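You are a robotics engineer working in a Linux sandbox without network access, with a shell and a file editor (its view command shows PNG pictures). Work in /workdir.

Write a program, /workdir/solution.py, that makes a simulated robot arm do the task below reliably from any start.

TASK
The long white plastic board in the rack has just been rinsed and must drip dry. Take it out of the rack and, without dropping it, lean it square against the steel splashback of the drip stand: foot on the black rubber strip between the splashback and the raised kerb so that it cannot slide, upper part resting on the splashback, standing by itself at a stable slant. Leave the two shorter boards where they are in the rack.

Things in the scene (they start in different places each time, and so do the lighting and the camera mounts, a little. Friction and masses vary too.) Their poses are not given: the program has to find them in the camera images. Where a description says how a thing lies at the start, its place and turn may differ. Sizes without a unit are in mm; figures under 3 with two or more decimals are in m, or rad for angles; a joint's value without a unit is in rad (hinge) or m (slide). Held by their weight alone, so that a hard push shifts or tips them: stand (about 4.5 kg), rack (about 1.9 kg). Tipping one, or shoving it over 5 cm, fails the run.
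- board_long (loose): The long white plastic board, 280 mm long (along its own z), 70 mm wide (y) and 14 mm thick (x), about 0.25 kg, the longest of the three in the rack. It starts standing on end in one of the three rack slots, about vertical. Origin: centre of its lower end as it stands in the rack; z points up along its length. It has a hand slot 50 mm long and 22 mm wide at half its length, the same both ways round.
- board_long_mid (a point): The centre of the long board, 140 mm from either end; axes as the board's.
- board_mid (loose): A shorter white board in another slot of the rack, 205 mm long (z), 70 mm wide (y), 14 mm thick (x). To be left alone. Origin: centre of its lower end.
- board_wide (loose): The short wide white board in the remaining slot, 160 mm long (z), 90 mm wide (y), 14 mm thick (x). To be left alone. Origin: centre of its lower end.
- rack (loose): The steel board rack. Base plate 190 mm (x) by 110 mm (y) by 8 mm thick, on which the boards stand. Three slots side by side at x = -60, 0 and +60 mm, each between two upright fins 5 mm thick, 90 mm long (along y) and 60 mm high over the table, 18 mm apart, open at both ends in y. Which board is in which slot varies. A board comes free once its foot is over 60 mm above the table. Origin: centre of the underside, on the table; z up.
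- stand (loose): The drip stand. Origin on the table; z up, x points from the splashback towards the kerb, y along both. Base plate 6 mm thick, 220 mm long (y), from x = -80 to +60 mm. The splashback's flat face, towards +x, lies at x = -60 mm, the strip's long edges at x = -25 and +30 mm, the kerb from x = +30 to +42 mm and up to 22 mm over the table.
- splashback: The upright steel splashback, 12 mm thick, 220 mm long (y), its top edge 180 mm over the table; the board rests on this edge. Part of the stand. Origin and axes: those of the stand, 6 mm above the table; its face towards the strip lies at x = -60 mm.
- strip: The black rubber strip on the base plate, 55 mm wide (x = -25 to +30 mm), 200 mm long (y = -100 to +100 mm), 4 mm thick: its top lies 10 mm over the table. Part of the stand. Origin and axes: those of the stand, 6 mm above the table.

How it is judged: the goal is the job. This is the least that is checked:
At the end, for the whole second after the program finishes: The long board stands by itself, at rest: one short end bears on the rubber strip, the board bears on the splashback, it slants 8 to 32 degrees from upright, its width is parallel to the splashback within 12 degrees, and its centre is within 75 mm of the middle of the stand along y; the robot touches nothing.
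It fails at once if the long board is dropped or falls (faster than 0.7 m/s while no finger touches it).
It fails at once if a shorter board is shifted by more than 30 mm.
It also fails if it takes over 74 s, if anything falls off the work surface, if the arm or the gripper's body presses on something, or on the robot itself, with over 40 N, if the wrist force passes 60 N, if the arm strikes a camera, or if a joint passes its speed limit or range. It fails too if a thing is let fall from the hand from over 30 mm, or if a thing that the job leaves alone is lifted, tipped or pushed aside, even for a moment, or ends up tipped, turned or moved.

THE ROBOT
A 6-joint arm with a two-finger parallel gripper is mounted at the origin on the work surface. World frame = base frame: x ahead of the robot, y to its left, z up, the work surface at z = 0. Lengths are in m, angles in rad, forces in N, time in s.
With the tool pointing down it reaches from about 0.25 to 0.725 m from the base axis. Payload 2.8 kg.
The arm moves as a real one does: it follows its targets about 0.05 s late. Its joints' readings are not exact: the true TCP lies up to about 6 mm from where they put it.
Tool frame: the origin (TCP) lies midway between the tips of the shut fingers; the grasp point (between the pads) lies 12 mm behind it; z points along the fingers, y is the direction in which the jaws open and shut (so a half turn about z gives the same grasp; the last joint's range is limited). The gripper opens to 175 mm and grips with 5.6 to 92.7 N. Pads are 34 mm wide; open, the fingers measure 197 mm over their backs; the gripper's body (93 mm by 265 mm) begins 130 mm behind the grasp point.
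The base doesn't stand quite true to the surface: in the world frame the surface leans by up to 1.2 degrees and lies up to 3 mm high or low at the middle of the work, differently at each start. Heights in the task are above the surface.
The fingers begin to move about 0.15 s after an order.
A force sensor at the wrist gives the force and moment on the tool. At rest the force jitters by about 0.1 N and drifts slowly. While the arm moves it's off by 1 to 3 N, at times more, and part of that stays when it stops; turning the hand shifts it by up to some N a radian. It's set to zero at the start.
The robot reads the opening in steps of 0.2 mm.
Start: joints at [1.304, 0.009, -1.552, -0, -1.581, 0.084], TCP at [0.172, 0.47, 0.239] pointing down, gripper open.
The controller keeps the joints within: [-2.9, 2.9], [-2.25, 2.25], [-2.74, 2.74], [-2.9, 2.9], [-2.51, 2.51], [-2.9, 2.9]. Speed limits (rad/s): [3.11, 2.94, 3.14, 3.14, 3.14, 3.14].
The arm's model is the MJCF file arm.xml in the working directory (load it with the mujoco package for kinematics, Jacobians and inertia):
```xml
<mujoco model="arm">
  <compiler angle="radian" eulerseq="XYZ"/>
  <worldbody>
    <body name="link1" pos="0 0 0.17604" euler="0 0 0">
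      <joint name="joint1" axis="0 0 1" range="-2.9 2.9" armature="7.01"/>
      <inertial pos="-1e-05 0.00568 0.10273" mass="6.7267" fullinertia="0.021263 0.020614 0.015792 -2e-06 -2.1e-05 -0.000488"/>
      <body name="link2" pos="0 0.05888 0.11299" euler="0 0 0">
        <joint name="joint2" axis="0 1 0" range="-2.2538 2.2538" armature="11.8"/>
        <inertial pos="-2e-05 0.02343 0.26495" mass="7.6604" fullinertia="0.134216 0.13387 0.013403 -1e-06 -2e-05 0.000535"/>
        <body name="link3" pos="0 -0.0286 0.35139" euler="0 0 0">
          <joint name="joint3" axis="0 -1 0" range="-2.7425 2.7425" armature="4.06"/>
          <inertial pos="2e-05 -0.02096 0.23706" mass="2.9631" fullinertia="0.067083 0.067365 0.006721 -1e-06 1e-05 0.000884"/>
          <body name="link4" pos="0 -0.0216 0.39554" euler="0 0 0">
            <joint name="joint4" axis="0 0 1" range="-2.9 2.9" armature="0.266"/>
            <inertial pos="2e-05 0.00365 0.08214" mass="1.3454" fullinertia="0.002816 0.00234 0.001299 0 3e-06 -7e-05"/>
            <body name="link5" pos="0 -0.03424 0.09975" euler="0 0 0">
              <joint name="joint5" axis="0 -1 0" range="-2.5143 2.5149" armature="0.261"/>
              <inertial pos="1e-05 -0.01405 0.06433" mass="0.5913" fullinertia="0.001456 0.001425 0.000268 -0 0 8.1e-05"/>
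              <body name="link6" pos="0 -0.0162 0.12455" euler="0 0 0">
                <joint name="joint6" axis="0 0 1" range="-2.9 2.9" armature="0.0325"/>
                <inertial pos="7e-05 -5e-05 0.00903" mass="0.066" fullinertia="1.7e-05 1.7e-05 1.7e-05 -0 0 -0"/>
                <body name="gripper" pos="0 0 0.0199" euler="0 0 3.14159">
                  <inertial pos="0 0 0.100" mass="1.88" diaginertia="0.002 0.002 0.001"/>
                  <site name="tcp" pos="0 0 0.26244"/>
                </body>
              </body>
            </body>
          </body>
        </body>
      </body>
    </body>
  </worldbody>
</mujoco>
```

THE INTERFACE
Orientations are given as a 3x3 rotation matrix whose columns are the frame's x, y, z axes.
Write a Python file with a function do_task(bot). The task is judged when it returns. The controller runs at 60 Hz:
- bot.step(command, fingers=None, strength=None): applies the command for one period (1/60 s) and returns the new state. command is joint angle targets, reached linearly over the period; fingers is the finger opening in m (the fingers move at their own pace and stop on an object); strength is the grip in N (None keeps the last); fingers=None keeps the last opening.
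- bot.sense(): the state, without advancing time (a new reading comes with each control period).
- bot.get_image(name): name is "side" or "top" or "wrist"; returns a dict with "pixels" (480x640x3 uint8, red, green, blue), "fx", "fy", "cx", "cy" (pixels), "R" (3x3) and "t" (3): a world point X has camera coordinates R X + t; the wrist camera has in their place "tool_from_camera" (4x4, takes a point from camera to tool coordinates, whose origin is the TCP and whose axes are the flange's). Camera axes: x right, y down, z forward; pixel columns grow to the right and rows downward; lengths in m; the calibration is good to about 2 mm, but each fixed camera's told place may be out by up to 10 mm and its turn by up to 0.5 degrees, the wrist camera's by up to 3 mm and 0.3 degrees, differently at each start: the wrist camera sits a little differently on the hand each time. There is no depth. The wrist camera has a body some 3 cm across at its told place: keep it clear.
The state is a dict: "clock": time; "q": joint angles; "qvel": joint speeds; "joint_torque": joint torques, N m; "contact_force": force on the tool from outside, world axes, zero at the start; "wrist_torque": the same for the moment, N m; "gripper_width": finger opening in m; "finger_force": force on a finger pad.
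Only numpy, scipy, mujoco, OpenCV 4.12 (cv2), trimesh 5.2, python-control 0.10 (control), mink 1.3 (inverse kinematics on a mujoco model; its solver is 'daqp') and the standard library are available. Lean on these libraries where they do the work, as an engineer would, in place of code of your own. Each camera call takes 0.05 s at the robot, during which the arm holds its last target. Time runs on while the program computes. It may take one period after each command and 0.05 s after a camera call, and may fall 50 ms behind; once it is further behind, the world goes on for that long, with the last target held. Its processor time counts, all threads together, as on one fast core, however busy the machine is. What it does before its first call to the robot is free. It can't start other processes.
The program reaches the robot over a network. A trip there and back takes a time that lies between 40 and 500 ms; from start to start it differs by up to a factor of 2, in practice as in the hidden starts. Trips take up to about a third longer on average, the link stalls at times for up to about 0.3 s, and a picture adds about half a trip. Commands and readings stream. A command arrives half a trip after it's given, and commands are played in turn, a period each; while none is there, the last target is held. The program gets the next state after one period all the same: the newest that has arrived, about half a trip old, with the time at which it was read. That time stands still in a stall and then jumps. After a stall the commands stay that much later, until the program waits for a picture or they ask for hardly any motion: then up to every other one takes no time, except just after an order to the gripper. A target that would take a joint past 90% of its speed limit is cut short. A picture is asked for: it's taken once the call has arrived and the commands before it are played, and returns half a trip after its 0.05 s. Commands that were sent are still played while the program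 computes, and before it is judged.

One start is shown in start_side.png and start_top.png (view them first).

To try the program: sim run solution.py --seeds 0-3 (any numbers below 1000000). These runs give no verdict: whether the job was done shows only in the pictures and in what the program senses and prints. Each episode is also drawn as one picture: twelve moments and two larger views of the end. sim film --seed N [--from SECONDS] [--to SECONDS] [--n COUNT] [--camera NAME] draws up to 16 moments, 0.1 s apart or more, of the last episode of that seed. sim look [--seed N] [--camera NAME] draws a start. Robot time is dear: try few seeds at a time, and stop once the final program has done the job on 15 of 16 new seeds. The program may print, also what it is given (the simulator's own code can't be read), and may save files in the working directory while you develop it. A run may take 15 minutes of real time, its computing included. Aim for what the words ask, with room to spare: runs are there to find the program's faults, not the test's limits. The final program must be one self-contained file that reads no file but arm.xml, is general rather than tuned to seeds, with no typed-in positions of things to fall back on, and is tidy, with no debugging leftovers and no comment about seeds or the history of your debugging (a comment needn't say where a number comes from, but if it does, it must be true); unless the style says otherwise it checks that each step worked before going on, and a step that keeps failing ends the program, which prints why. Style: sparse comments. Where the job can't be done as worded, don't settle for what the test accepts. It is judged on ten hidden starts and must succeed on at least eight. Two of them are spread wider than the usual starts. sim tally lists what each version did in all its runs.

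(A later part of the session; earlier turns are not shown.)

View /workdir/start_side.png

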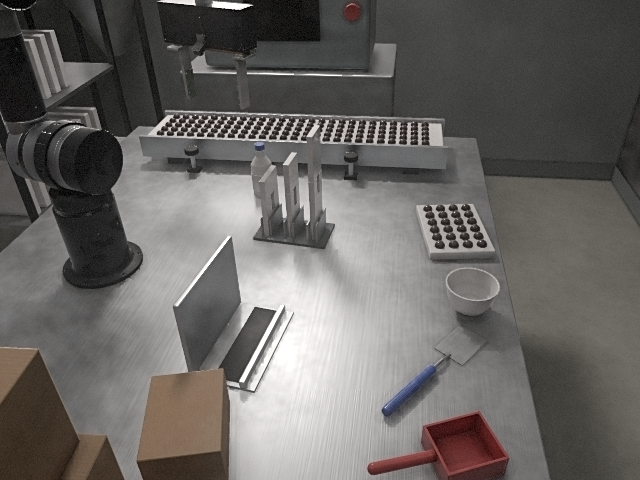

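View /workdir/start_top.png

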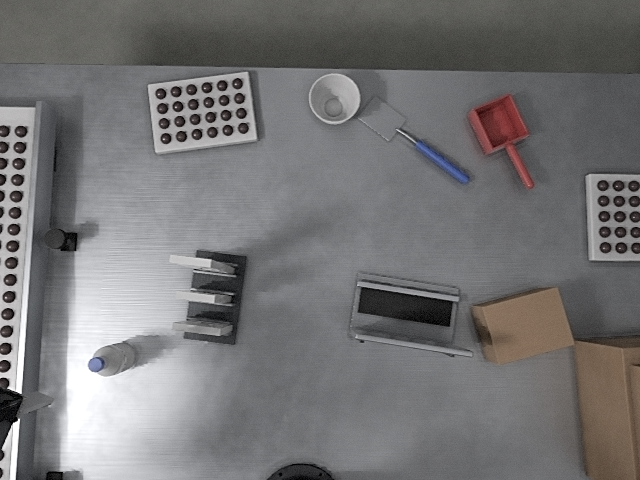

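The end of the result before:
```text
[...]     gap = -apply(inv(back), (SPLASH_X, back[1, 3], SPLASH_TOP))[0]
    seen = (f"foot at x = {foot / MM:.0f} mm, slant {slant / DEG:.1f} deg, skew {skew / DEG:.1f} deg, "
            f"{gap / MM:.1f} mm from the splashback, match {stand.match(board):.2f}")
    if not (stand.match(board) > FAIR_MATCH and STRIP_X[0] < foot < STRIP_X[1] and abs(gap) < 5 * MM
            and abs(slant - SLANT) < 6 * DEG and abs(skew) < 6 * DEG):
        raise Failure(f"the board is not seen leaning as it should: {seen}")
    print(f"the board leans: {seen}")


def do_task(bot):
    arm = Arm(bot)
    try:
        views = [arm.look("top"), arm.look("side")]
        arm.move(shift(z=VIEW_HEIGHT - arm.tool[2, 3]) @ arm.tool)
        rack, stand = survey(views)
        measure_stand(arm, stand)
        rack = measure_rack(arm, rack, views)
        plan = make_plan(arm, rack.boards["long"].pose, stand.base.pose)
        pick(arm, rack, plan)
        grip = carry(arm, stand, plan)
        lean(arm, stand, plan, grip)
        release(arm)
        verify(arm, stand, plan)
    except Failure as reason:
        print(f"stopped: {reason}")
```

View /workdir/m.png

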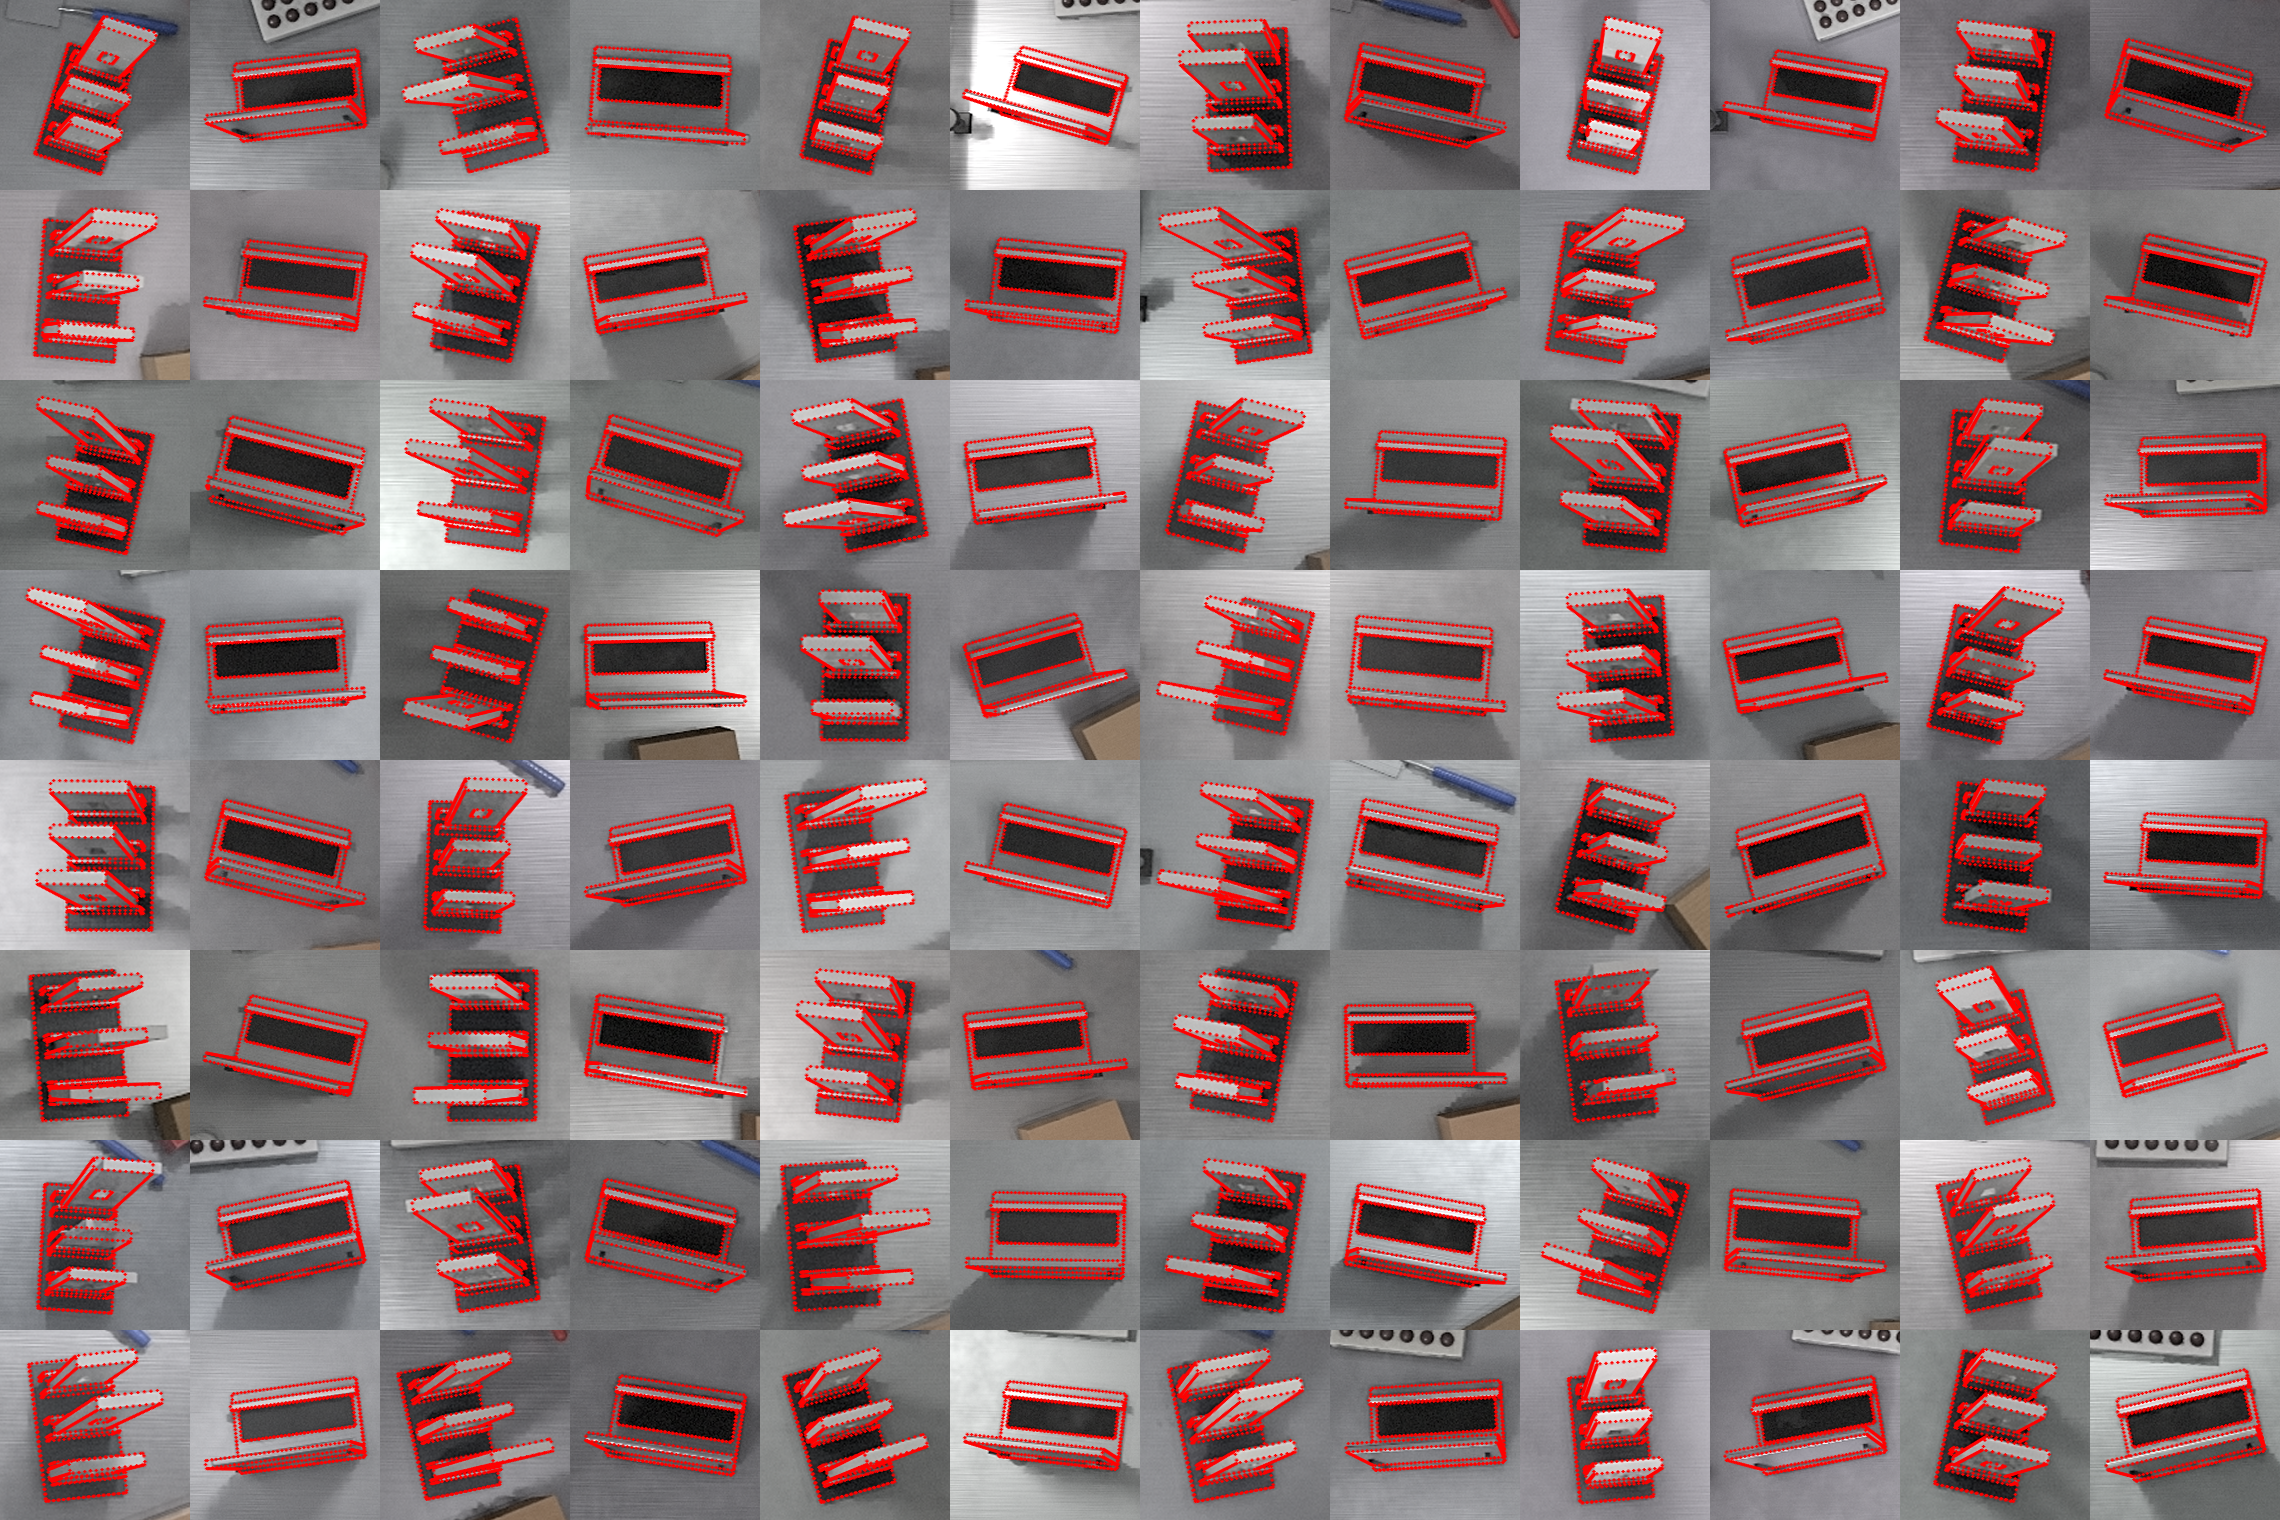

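```bash
cd /workdir; sim run dev/run.py --seeds 34; sim run dev/run.py --seeds 36
```

```text
seed 34: ran (43.39 s, 3.75 s of it while the program computed)
  peaks (forces smoothed over 0.04 s; joint_speed as a share of its limit): {'wrist_N': 7.34, 'joint_speed': 0.27}
  printed:
    stand at [ 0.585  0.231 -0.003], match 0.73
    rack at [ 0.545 -0.184 -0.001] holds ['mid', 'wide', 'long'], match 0.74, lead 0.05
    DBG tilt 14.999999999999998 9.925
    DBG held [-0.   0.1  0.2  0.   0.1 -0.3] 0.88 23.7333
    DBG splashback [ 0.8 -0.   9. ] 32.05
    DBG strip [0.8 0.  1.8] 37.7167
    the board leans: foot at x = 1 mm, slant 19.4 deg, skew -0.1 deg, 1.0 mm from the splashback, match 0.84
    data/1799216523_6ed2.pkl
seed 34 drawn, picture: /workdir/pics/film_16_34.png
1 run
seed 36: ran (46.32 s, 3.64 s of it while the program computed)
  peaks (forces smoothed over 0.04 s; joint_speed as a share of its limit): {'wrist_N': 6.85, 'joint_speed': 0.37}
  printed:
    stand at [ 0.65   0.163 -0.001], match 0.74
    rack at [ 0.605 -0.267  0.002] holds ['wide', 'mid', 'long'], match 0.70, lead 0.06
    DBG tilt 25.0 12.7083
    DBG held [ 0.1 -0.2 -0.5  0.   0.3  0. ] 0.87 27.8333
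    DBG splashback [ 2.6 -0.   9. ] 35.1417
    DBG strip [2.6 0.  2.8] 40.3167
    the board leans: foot at x = 2 mm, slant 19.6 deg, skew 0.0 deg, 1.7 mm from the splashback, match 0.85
    data/1799216558_8054.pkl
seed 36 drawn, picture: /workdir/pics/film_17_36.png
1 run
```

```bash
cd /workdir; grep -ciE 'dbg|seed|pickle' solution.py; md5sum solution.py; sim run solution.py --seeds 1000-1007 | tee final_a.txt
```

```text
0
695480c226648a20d48b0c32cd107233  solution.py
seed 1000: ran (50.42 s, 3.73 s of it while the program computed)
  peaks (forces smoothed over 0.04 s; joint_speed as a share of its limit): {'wrist_N': 8.28, 'joint_speed': 0.31}
  printed:
    stand at [ 0.631 -0.283  0.003], match 0.74
    rack at [ 0.645  0.106 -0.001] holds ['long', 'mid', 'wide'], match 0.71, lead 0.06
    the board leans: foot at x = -0 mm, slant 19.4 deg, skew 0.2 deg, -0.2 mm from the splashback, match 0.79
seed 1001: ran (45.36 s, 4.07 s of it while the program computed)
  peaks (forces smoothed over 0.04 s; joint_speed as a share of its limit): {'wrist_N': 9.12, 'joint_speed': 0.38}
  printed:
    stand at [ 0.444  0.09  -0.004], match 0.74
    rack at [ 0.468 -0.348 -0.002] holds ['wide', 'long', 'mid'], match 0.75, lead 0.03
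    the board leans: foot at x = 2 mm, slant 19.6 deg, skew -0.3 deg, 2.0 mm from the splashback, match 0.79
seed 1002: ran (47.61 s, 4.12 s of it while the program computed)
  peaks (forces smoothed over 0.04 s; joint_speed as a share of its limit): {'wrist_N': 7.23, 'joint_speed': 0.38}
  printed:
    stand at [ 0.409 -0.15   0.002], match 0.74
    rack at [0.428 0.287 0.001] holds ['mid', 'wide', 'long'], match 0.73, lead 0.04
    the board leans: foot at x = 1 mm, slant 19.9 deg, skew 0.5 deg, -0.7 mm from the splashback, match 0.83
seed 1003: ran (42.22 s, 4.16 s of it while the program computed)
  peaks (forces smoothed over 0.04 s; joint_speed as a share of its limit): {'wrist_N': 6.92, 'joint_speed': 0.32}
  printed:
    stand at [ 0.55   0.25  -0.001], match 0.77
    rack at [ 0.503 -0.211 -0.001] holds ['long', 'wide', 'mid'], match 0.78, lead 0.06
    the board leans: foot at x = 1 mm, slant 19.6 deg, skew 0.2 deg, 1.0 mm from the splashback, match 0.76
seed 1004: ran (41.06 s, 3.63 s of it while the program computed)
  peaks (forces smoothed over 0.04 s; joint_speed as a share of its limit): {'wrist_N': 7.14, 'joint_speed': 0.34}
  printed:
    stand at [0.532 0.219 0.001], match 0.75
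    rack at [ 0.481 -0.259 -0.001] holds ['mid', 'wide', 'long'], match 0.73, lead 0.05
    the board leans: foot at x = 2 mm, slant 19.6 deg, skew -0.1 deg, 1.8 mm from the splashback, match 0.81
seed 1005: ran (42.17 s, 4.13 s of it while the program computed)
  peaks (forces smoothed over 0.04 s; joint_speed as a share of its limit): {'wrist_N': 7.25, 'joint_speed': 0.24}
  printed:
    stand at [ 0.587  0.269 -0.001], match 0.74
    rack at [ 0.524 -0.156 -0.   ] holds ['mid', 'long', 'wide'], match 0.79, lead 0.06
    the board leans: foot at x = -0 mm, slant 19.6 deg, skew 0.5 deg, -0.2 mm from the splashback, match 0.78
seed 1006: ran (43.41 s, 3.26 s of it while the program computed)
  peaks (forces smoothed over 0.04 s; joint_speed as a share of its limit): {'wrist_N': 6.16, 'joint_speed': 0.31}
  printed:
    stand at [ 0.604 -0.163 -0.004], match 0.76
    rack at [0.649 0.237 0.004] holds ['mid', 'long', 'wide'], match 0.75, lead 0.06
    the board leans: foot at x = 1 mm, slant 19.5 deg, skew 0.5 deg, 1.2 mm from the splashback, match 0.76
seed 1007: ran (46.14 s, 3.27 s of it while the program computed)
  peaks (forces smoothed over 0.04 s; joint_speed as a share of its limit): {'wrist_N': 6.53, 'joint_speed': 0.38}
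  printed:
    stand at [ 0.456 -0.08  -0.002], match 0.75
    rack at [ 0.503  0.347 -0.003] holds ['wide', 'long', 'mid'], match 0.72, lead 0.05
    the board leans: foot at x = 1 mm, slant 19.6 deg, skew 0.6 deg, 0.6 mm from the splashback, match 0.80
seed 1000 drawn, picture: /workdir/pics/film_25_1000.png
seed 1001 drawn, picture: /workdir/pics/film_25_1001.png
seed 1002 drawn, picture: /workdir/pics/film_25_1002.png
seed 1003 drawn, picture: /workdir/pics/film_25_1003.png
seed 1004 drawn, picture: /workdir/pics/film_25_1004.png
seed 1005 drawn, picture: /workdir/pics/film_25_1005.png
seed 1006 drawn, picture: /workdir/pics/film_25_1006.png
seed 1007 drawn, picture: /workdir/pics/film_25_1007.png
8 run
```

```bash
cd /workdir; sim run solution.py --seeds 1008-1015 | tee final_b.txt | grep -v picture; python -c "
import cv2,glob,numpy as np
T=[]
for s in range(1000,1016):
    im=cv2.imread(glob.glob(f'pics/film_*_{s}.png')[0])
    T.append(np.hstack([np.vstack([im[:225,:300],im[450:675,900:]]),im[675:,130:450],im[675:,660:1120]]))
for n,o in (('m.png',0),('m2.png',8)): cv2.imwrite(n,np.vstack([np.hstack(T[o+k:o+k+2]) for k in range(0,8,2)]))"; sim tally
```

View /workdir/m.png

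View /workdir/m2.png

```text
seed 1008: ran (45.44 s, 3.7 s of it while the program computed)
  peaks (forces smoothed over 0.04 s; joint_speed as a share of its limit): {'wrist_N': 8.54, 'joint_speed': 0.39}
  printed:
    stand at [ 0.494 -0.265 -0.002], match 0.71
    rack at [0.56  0.159 0.006] holds ['long', 'mid', 'wide'], match 0.78, lead 0.07
    the board leans: foot at x = -0 mm, slant 19.6 deg, skew 0.4 deg, -0.2 mm from the splashback, match 0.79
seed 1009: ran (41.53 s, 3.76 s of it while the program computed)
  peaks (forces smoothed over 0.04 s; joint_speed as a share of its limit): {'wrist_N': 7.46, 'joint_speed': 0.38}
  printed:
    stand at [ 0.47   0.179 -0.002], match 0.79
    rack at [ 0.409 -0.266 -0.004] holds ['mid', 'wide', 'long'], match 0.77, lead 0.07
    the board leans: foot at x = 2 mm, slant 19.7 deg, skew 0.1 deg, 1.6 mm from the splashback, match 0.69
seed 1010: ran (42.18 s, 3.6 s of it while the program computed)
  peaks (forces smoothed over 0.04 s; joint_speed as a share of its limit): {'wrist_N': 4.78, 'joint_speed': 0.37}
  printed:
    stand at [ 0.595  0.216 -0.002], match 0.74
    rack at [ 0.565 -0.208  0.   ] holds ['mid', 'long', 'wide'], match 0.75, lead 0.05
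    the board leans: foot at x = 2 mm, slant 19.6 deg, skew -0.1 deg, 2.2 mm from the splashback, match 0.83
seed 1011: ran (47.13 s, 3.67 s of it while the program computed)
  peaks (forces smoothed over 0.04 s; joint_speed as a share of its limit): {'wrist_N': 7.22, 'joint_speed': 0.36}
  printed:
    stand at [ 0.526 -0.298 -0.003], match 0.79
    rack at [0.526 0.111 0.001] holds ['mid', 'wide', 'long'], match 0.80, lead 0.06
    the board leans: foot at x = 1 mm, slant 19.4 deg, skew -0.2 deg, 0.9 mm from the splashback, match 0.80
seed 1012: ran (43.98 s, 3.37 s of it while the program computed)
  peaks (forces smoothed over 0.04 s; joint_speed as a share of its limit): {'wrist_N': 5.61, 'joint_speed': 0.37}
  printed:
    stand at [ 0.658  0.209 -0.001], match 0.73
    rack at [ 0.633 -0.205  0.005] holds ['long', 'wide', 'mid'], match 0.76, lead 0.05
    the board leans: foot at x = 1 mm, slant 19.5 deg, skew -0.1 deg, 1.1 mm from the splashback, match 0.80
seed 1013: ran (47.21 s, 3.6 s of it while the program computed)
  peaks (forces smoothed over 0.04 s; joint_speed as a share of its limit): {'wrist_N': 6.94, 'joint_speed': 0.38}
  printed:
    stand at [0.47  0.125 0.   ], match 0.77
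    rack at [ 0.459 -0.309 -0.003] holds ['wide', 'mid', 'long'], match 0.77, lead 0.05
    the board leans: foot at x = 1 mm, slant 19.5 deg, skew 0.4 deg, 1.0 mm from the splashback, match 0.83
seed 1014: ran (42.23 s, 3.83 s of it while the program computed)
  peaks (forces smoothed over 0.04 s; joint_speed as a share of its limit): {'wrist_N': 5.88, 'joint_speed': 0.35}
  printed:
    stand at [ 0.534 -0.292 -0.001], match 0.76
    rack at [0.553 0.1   0.   ] holds ['long', 'wide', 'mid'], match 0.77, lead 0.06
    the board leans: foot at x = 1 mm, slant 19.6 deg, skew 0.5 deg, 1.0 mm from the splashback, match 0.84
seed 1015: ran (45.18 s, 3.36 s of it while the program computed)
  peaks (forces smoothed over 0.04 s; joint_speed as a share of its limit): {'wrist_N': 7.57, 'joint_speed': 0.37}
  printed:
    stand at [ 0.658 -0.25  -0.001], match 0.77
    rack at [0.647 0.134 0.004] holds ['long', 'wide', 'mid'], match 0.73, lead 0.06
    the board leans: foot at x = -1 mm, slant 19.3 deg, skew -0.1 deg, -0.1 mm from the splashback, match 0.73
8 run
version 1, dev/probe.py: 1 runs, on seeds 0; peak wrist force 0 N, highest fall 0 mm, largest shift of a thing to be left alone 0 mm
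version 2, dev/gather.py: 4 runs, on seeds 2,13,23,30; peak wrist force 7 N, highest fall 0 mm, largest shift of a thing to be left alone 0 mm
version 3, dev/run.py: 2 runs, on seeds 0-1; peak wrist force 15 N, highest fall 0 mm, largest shift of a thing to be left alone 0 mm
version 4, dev/run.py: 4 runs, on seeds 2-5; peak wrist force 14 N, highest fall 0 mm, largest shift of a thing to be left alone 0 mm
version 5, dev/run.py: 6 runs, on seeds 8-11,34,36; peak wrist force 8 N, highest fall 0 mm, largest shift of a thing to be left alone 0 mm
version 6, solution.py as it stands: 16 runs, on seeds 1000-1015; peak wrist force 9 N, highest fall 0 mm, largest shift of a thing to be left alone 0 mm
```

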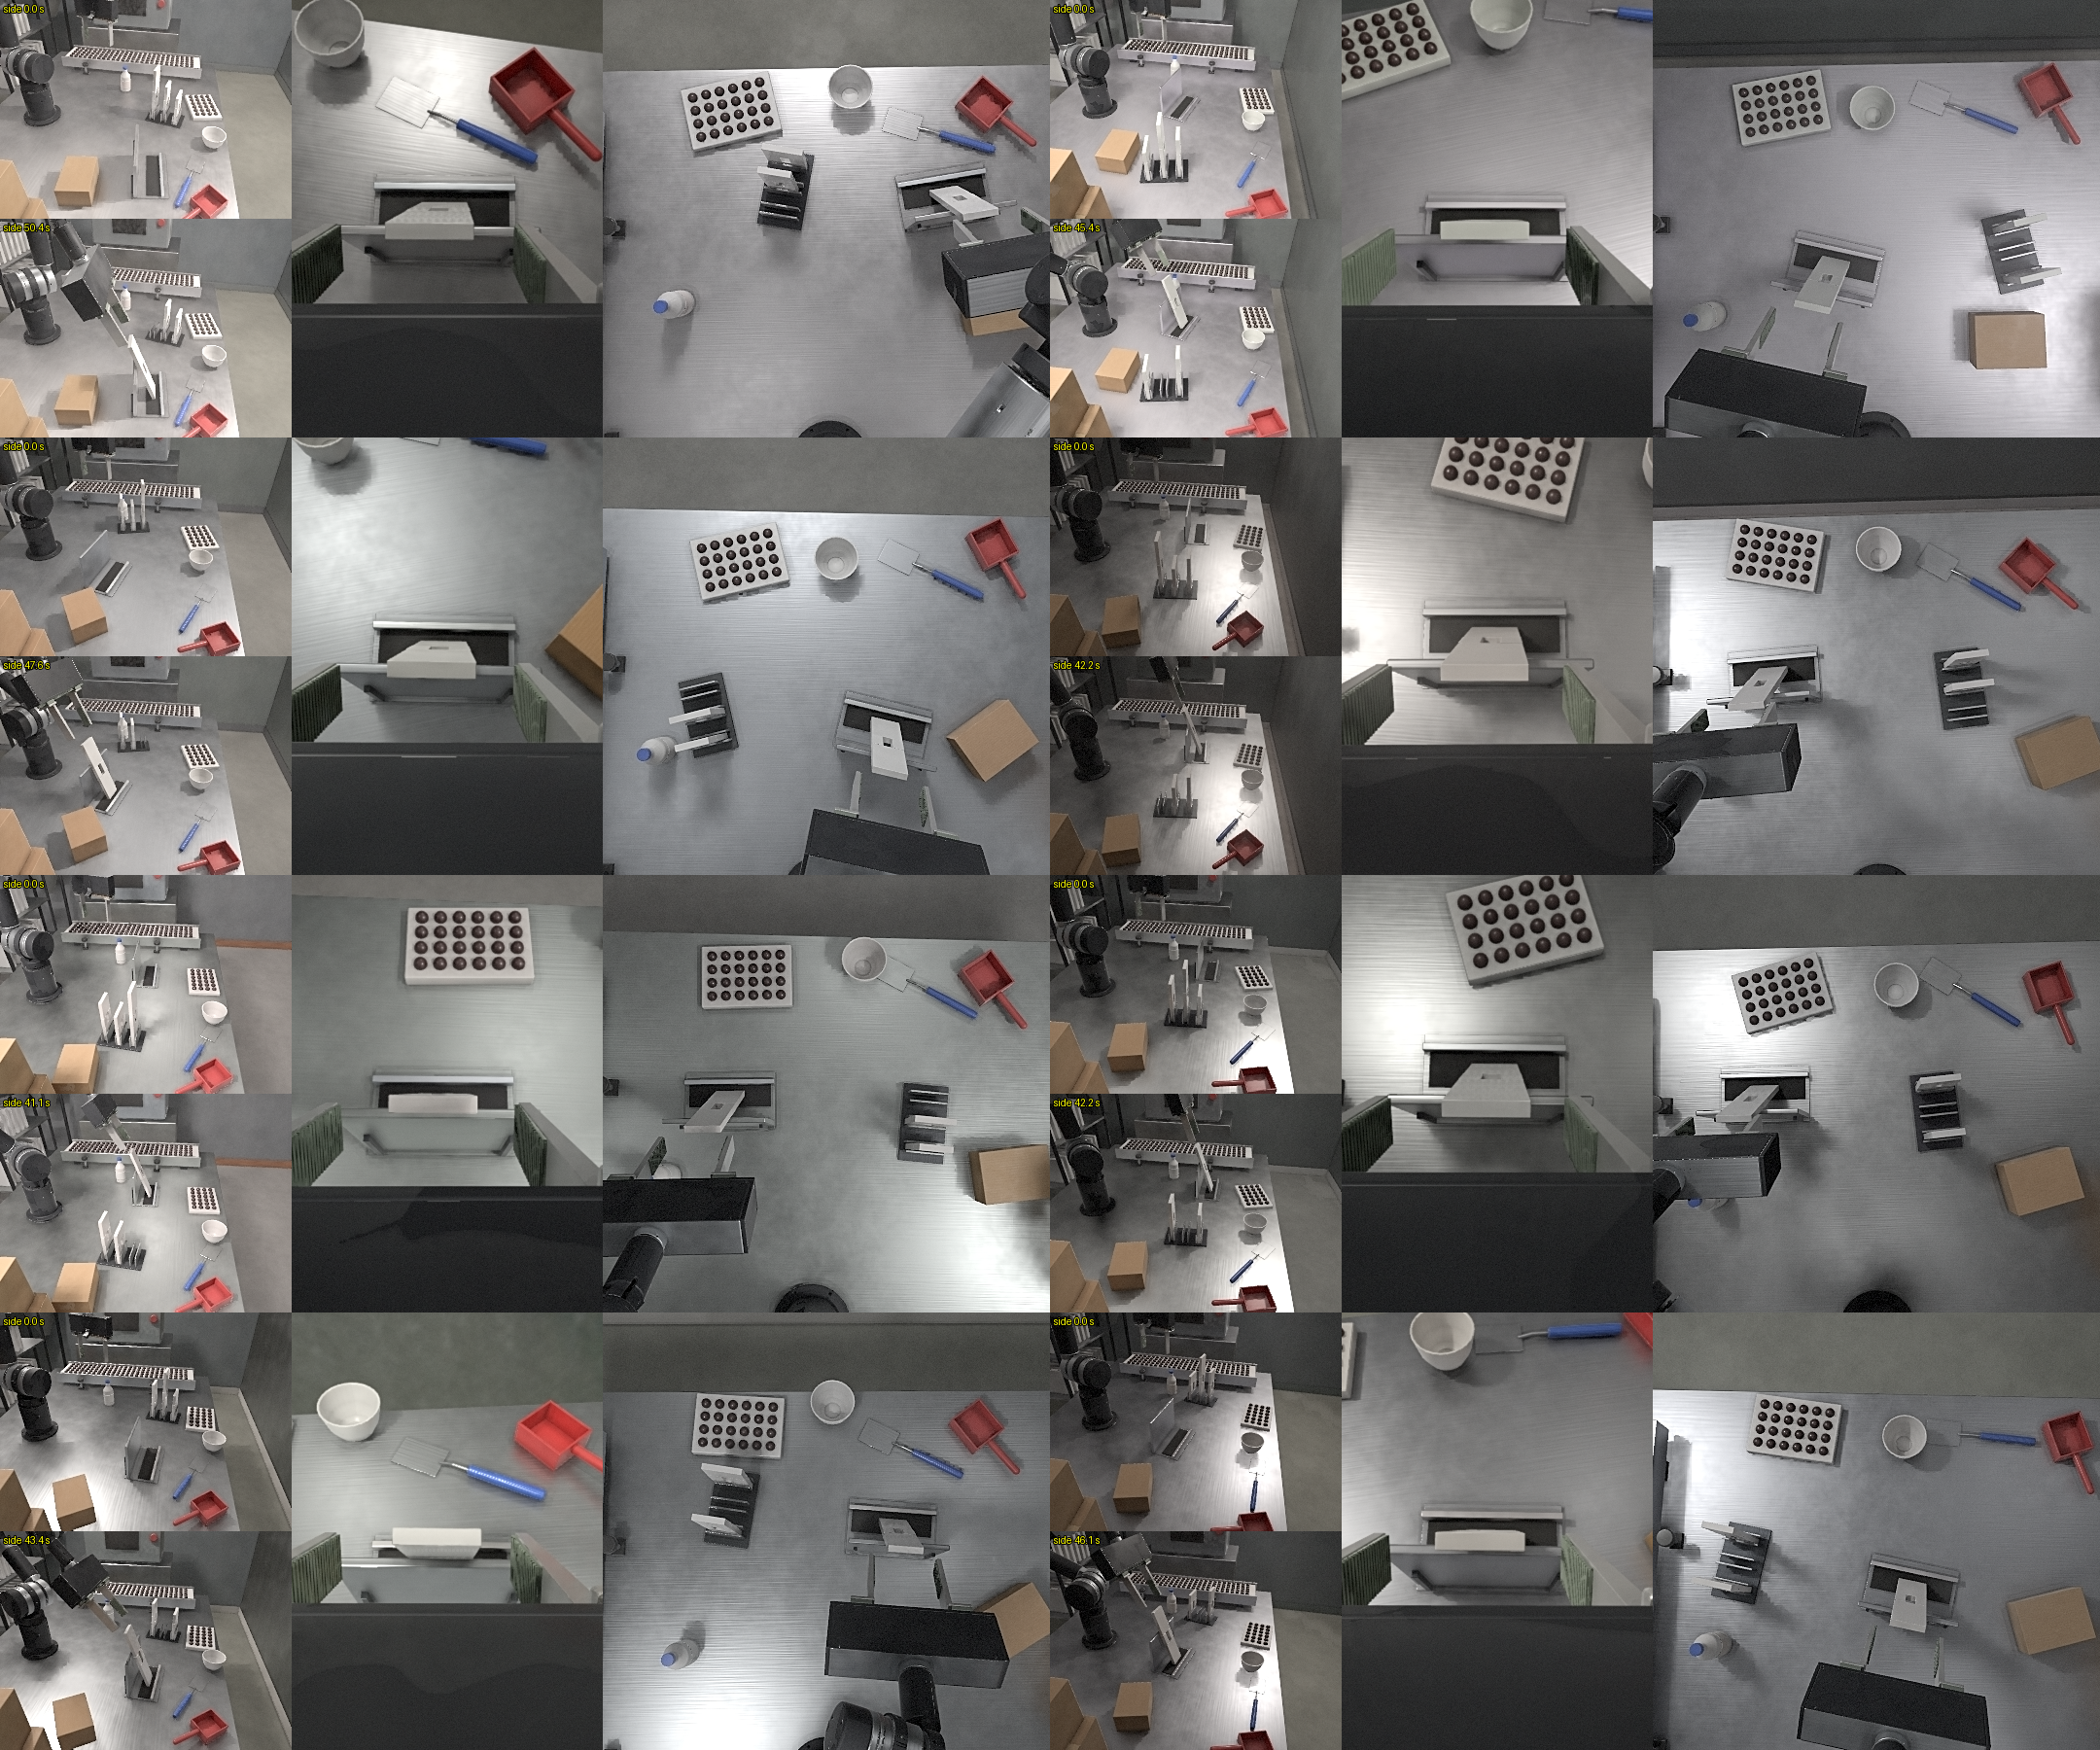

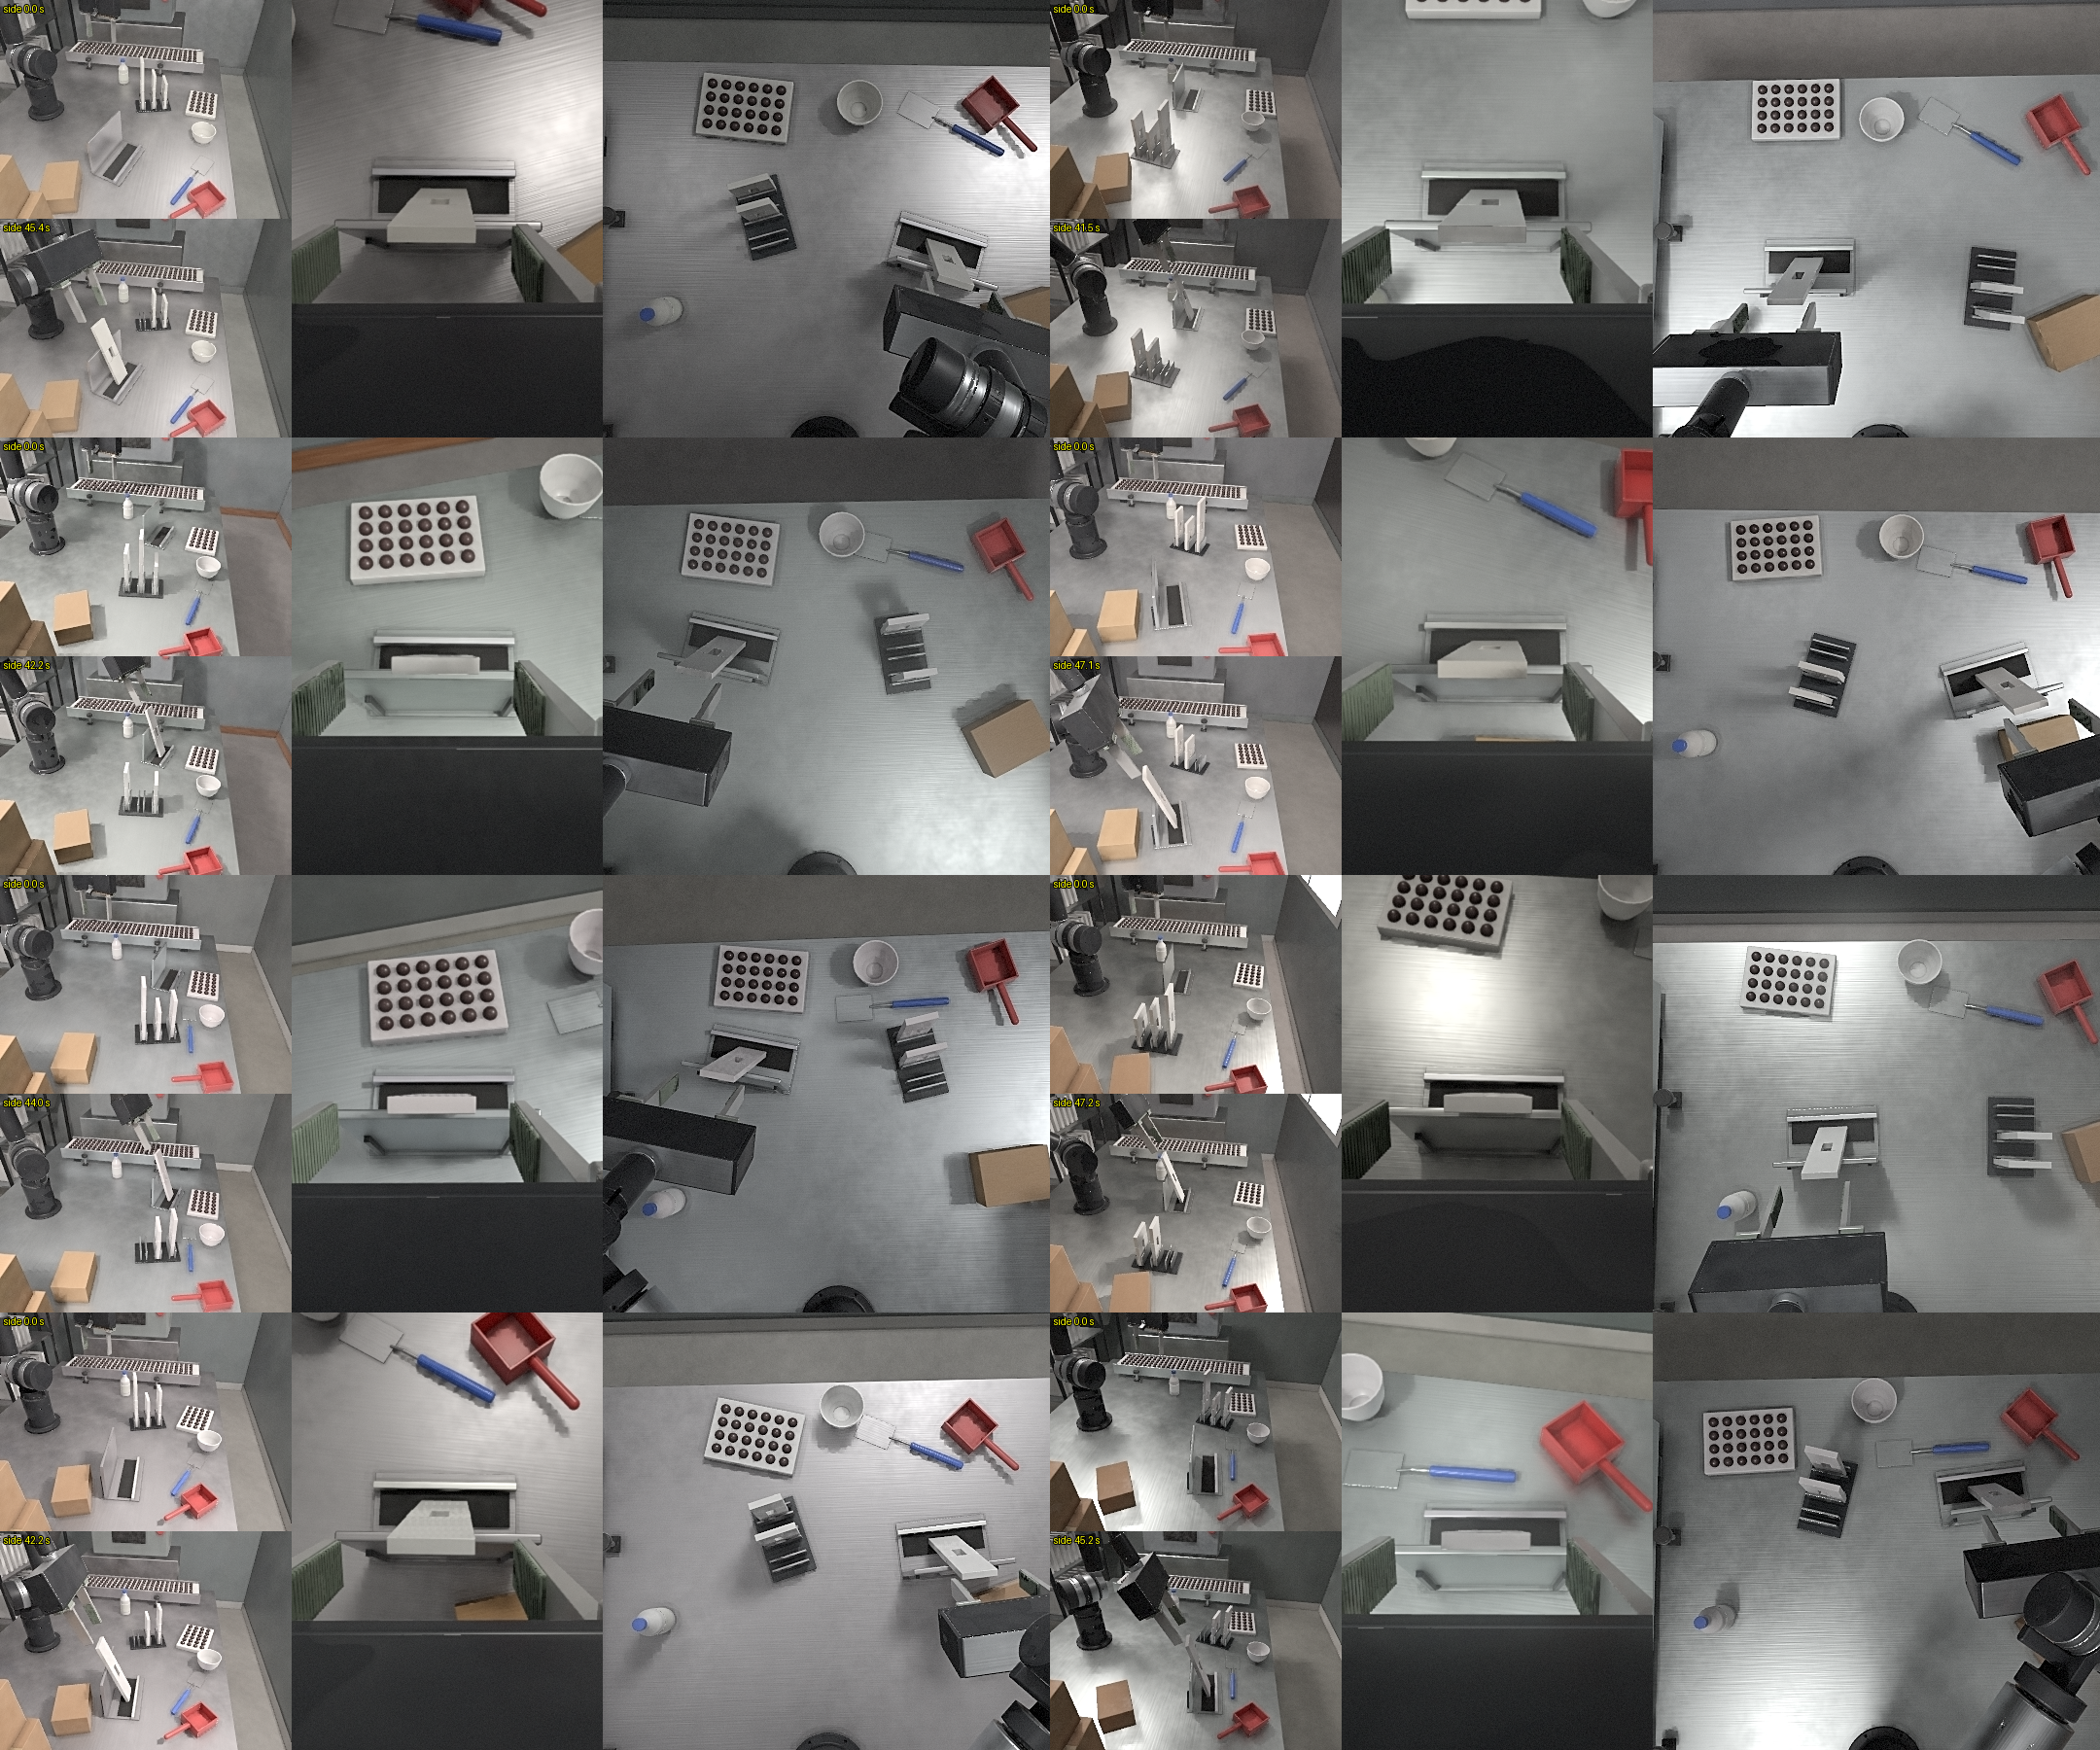

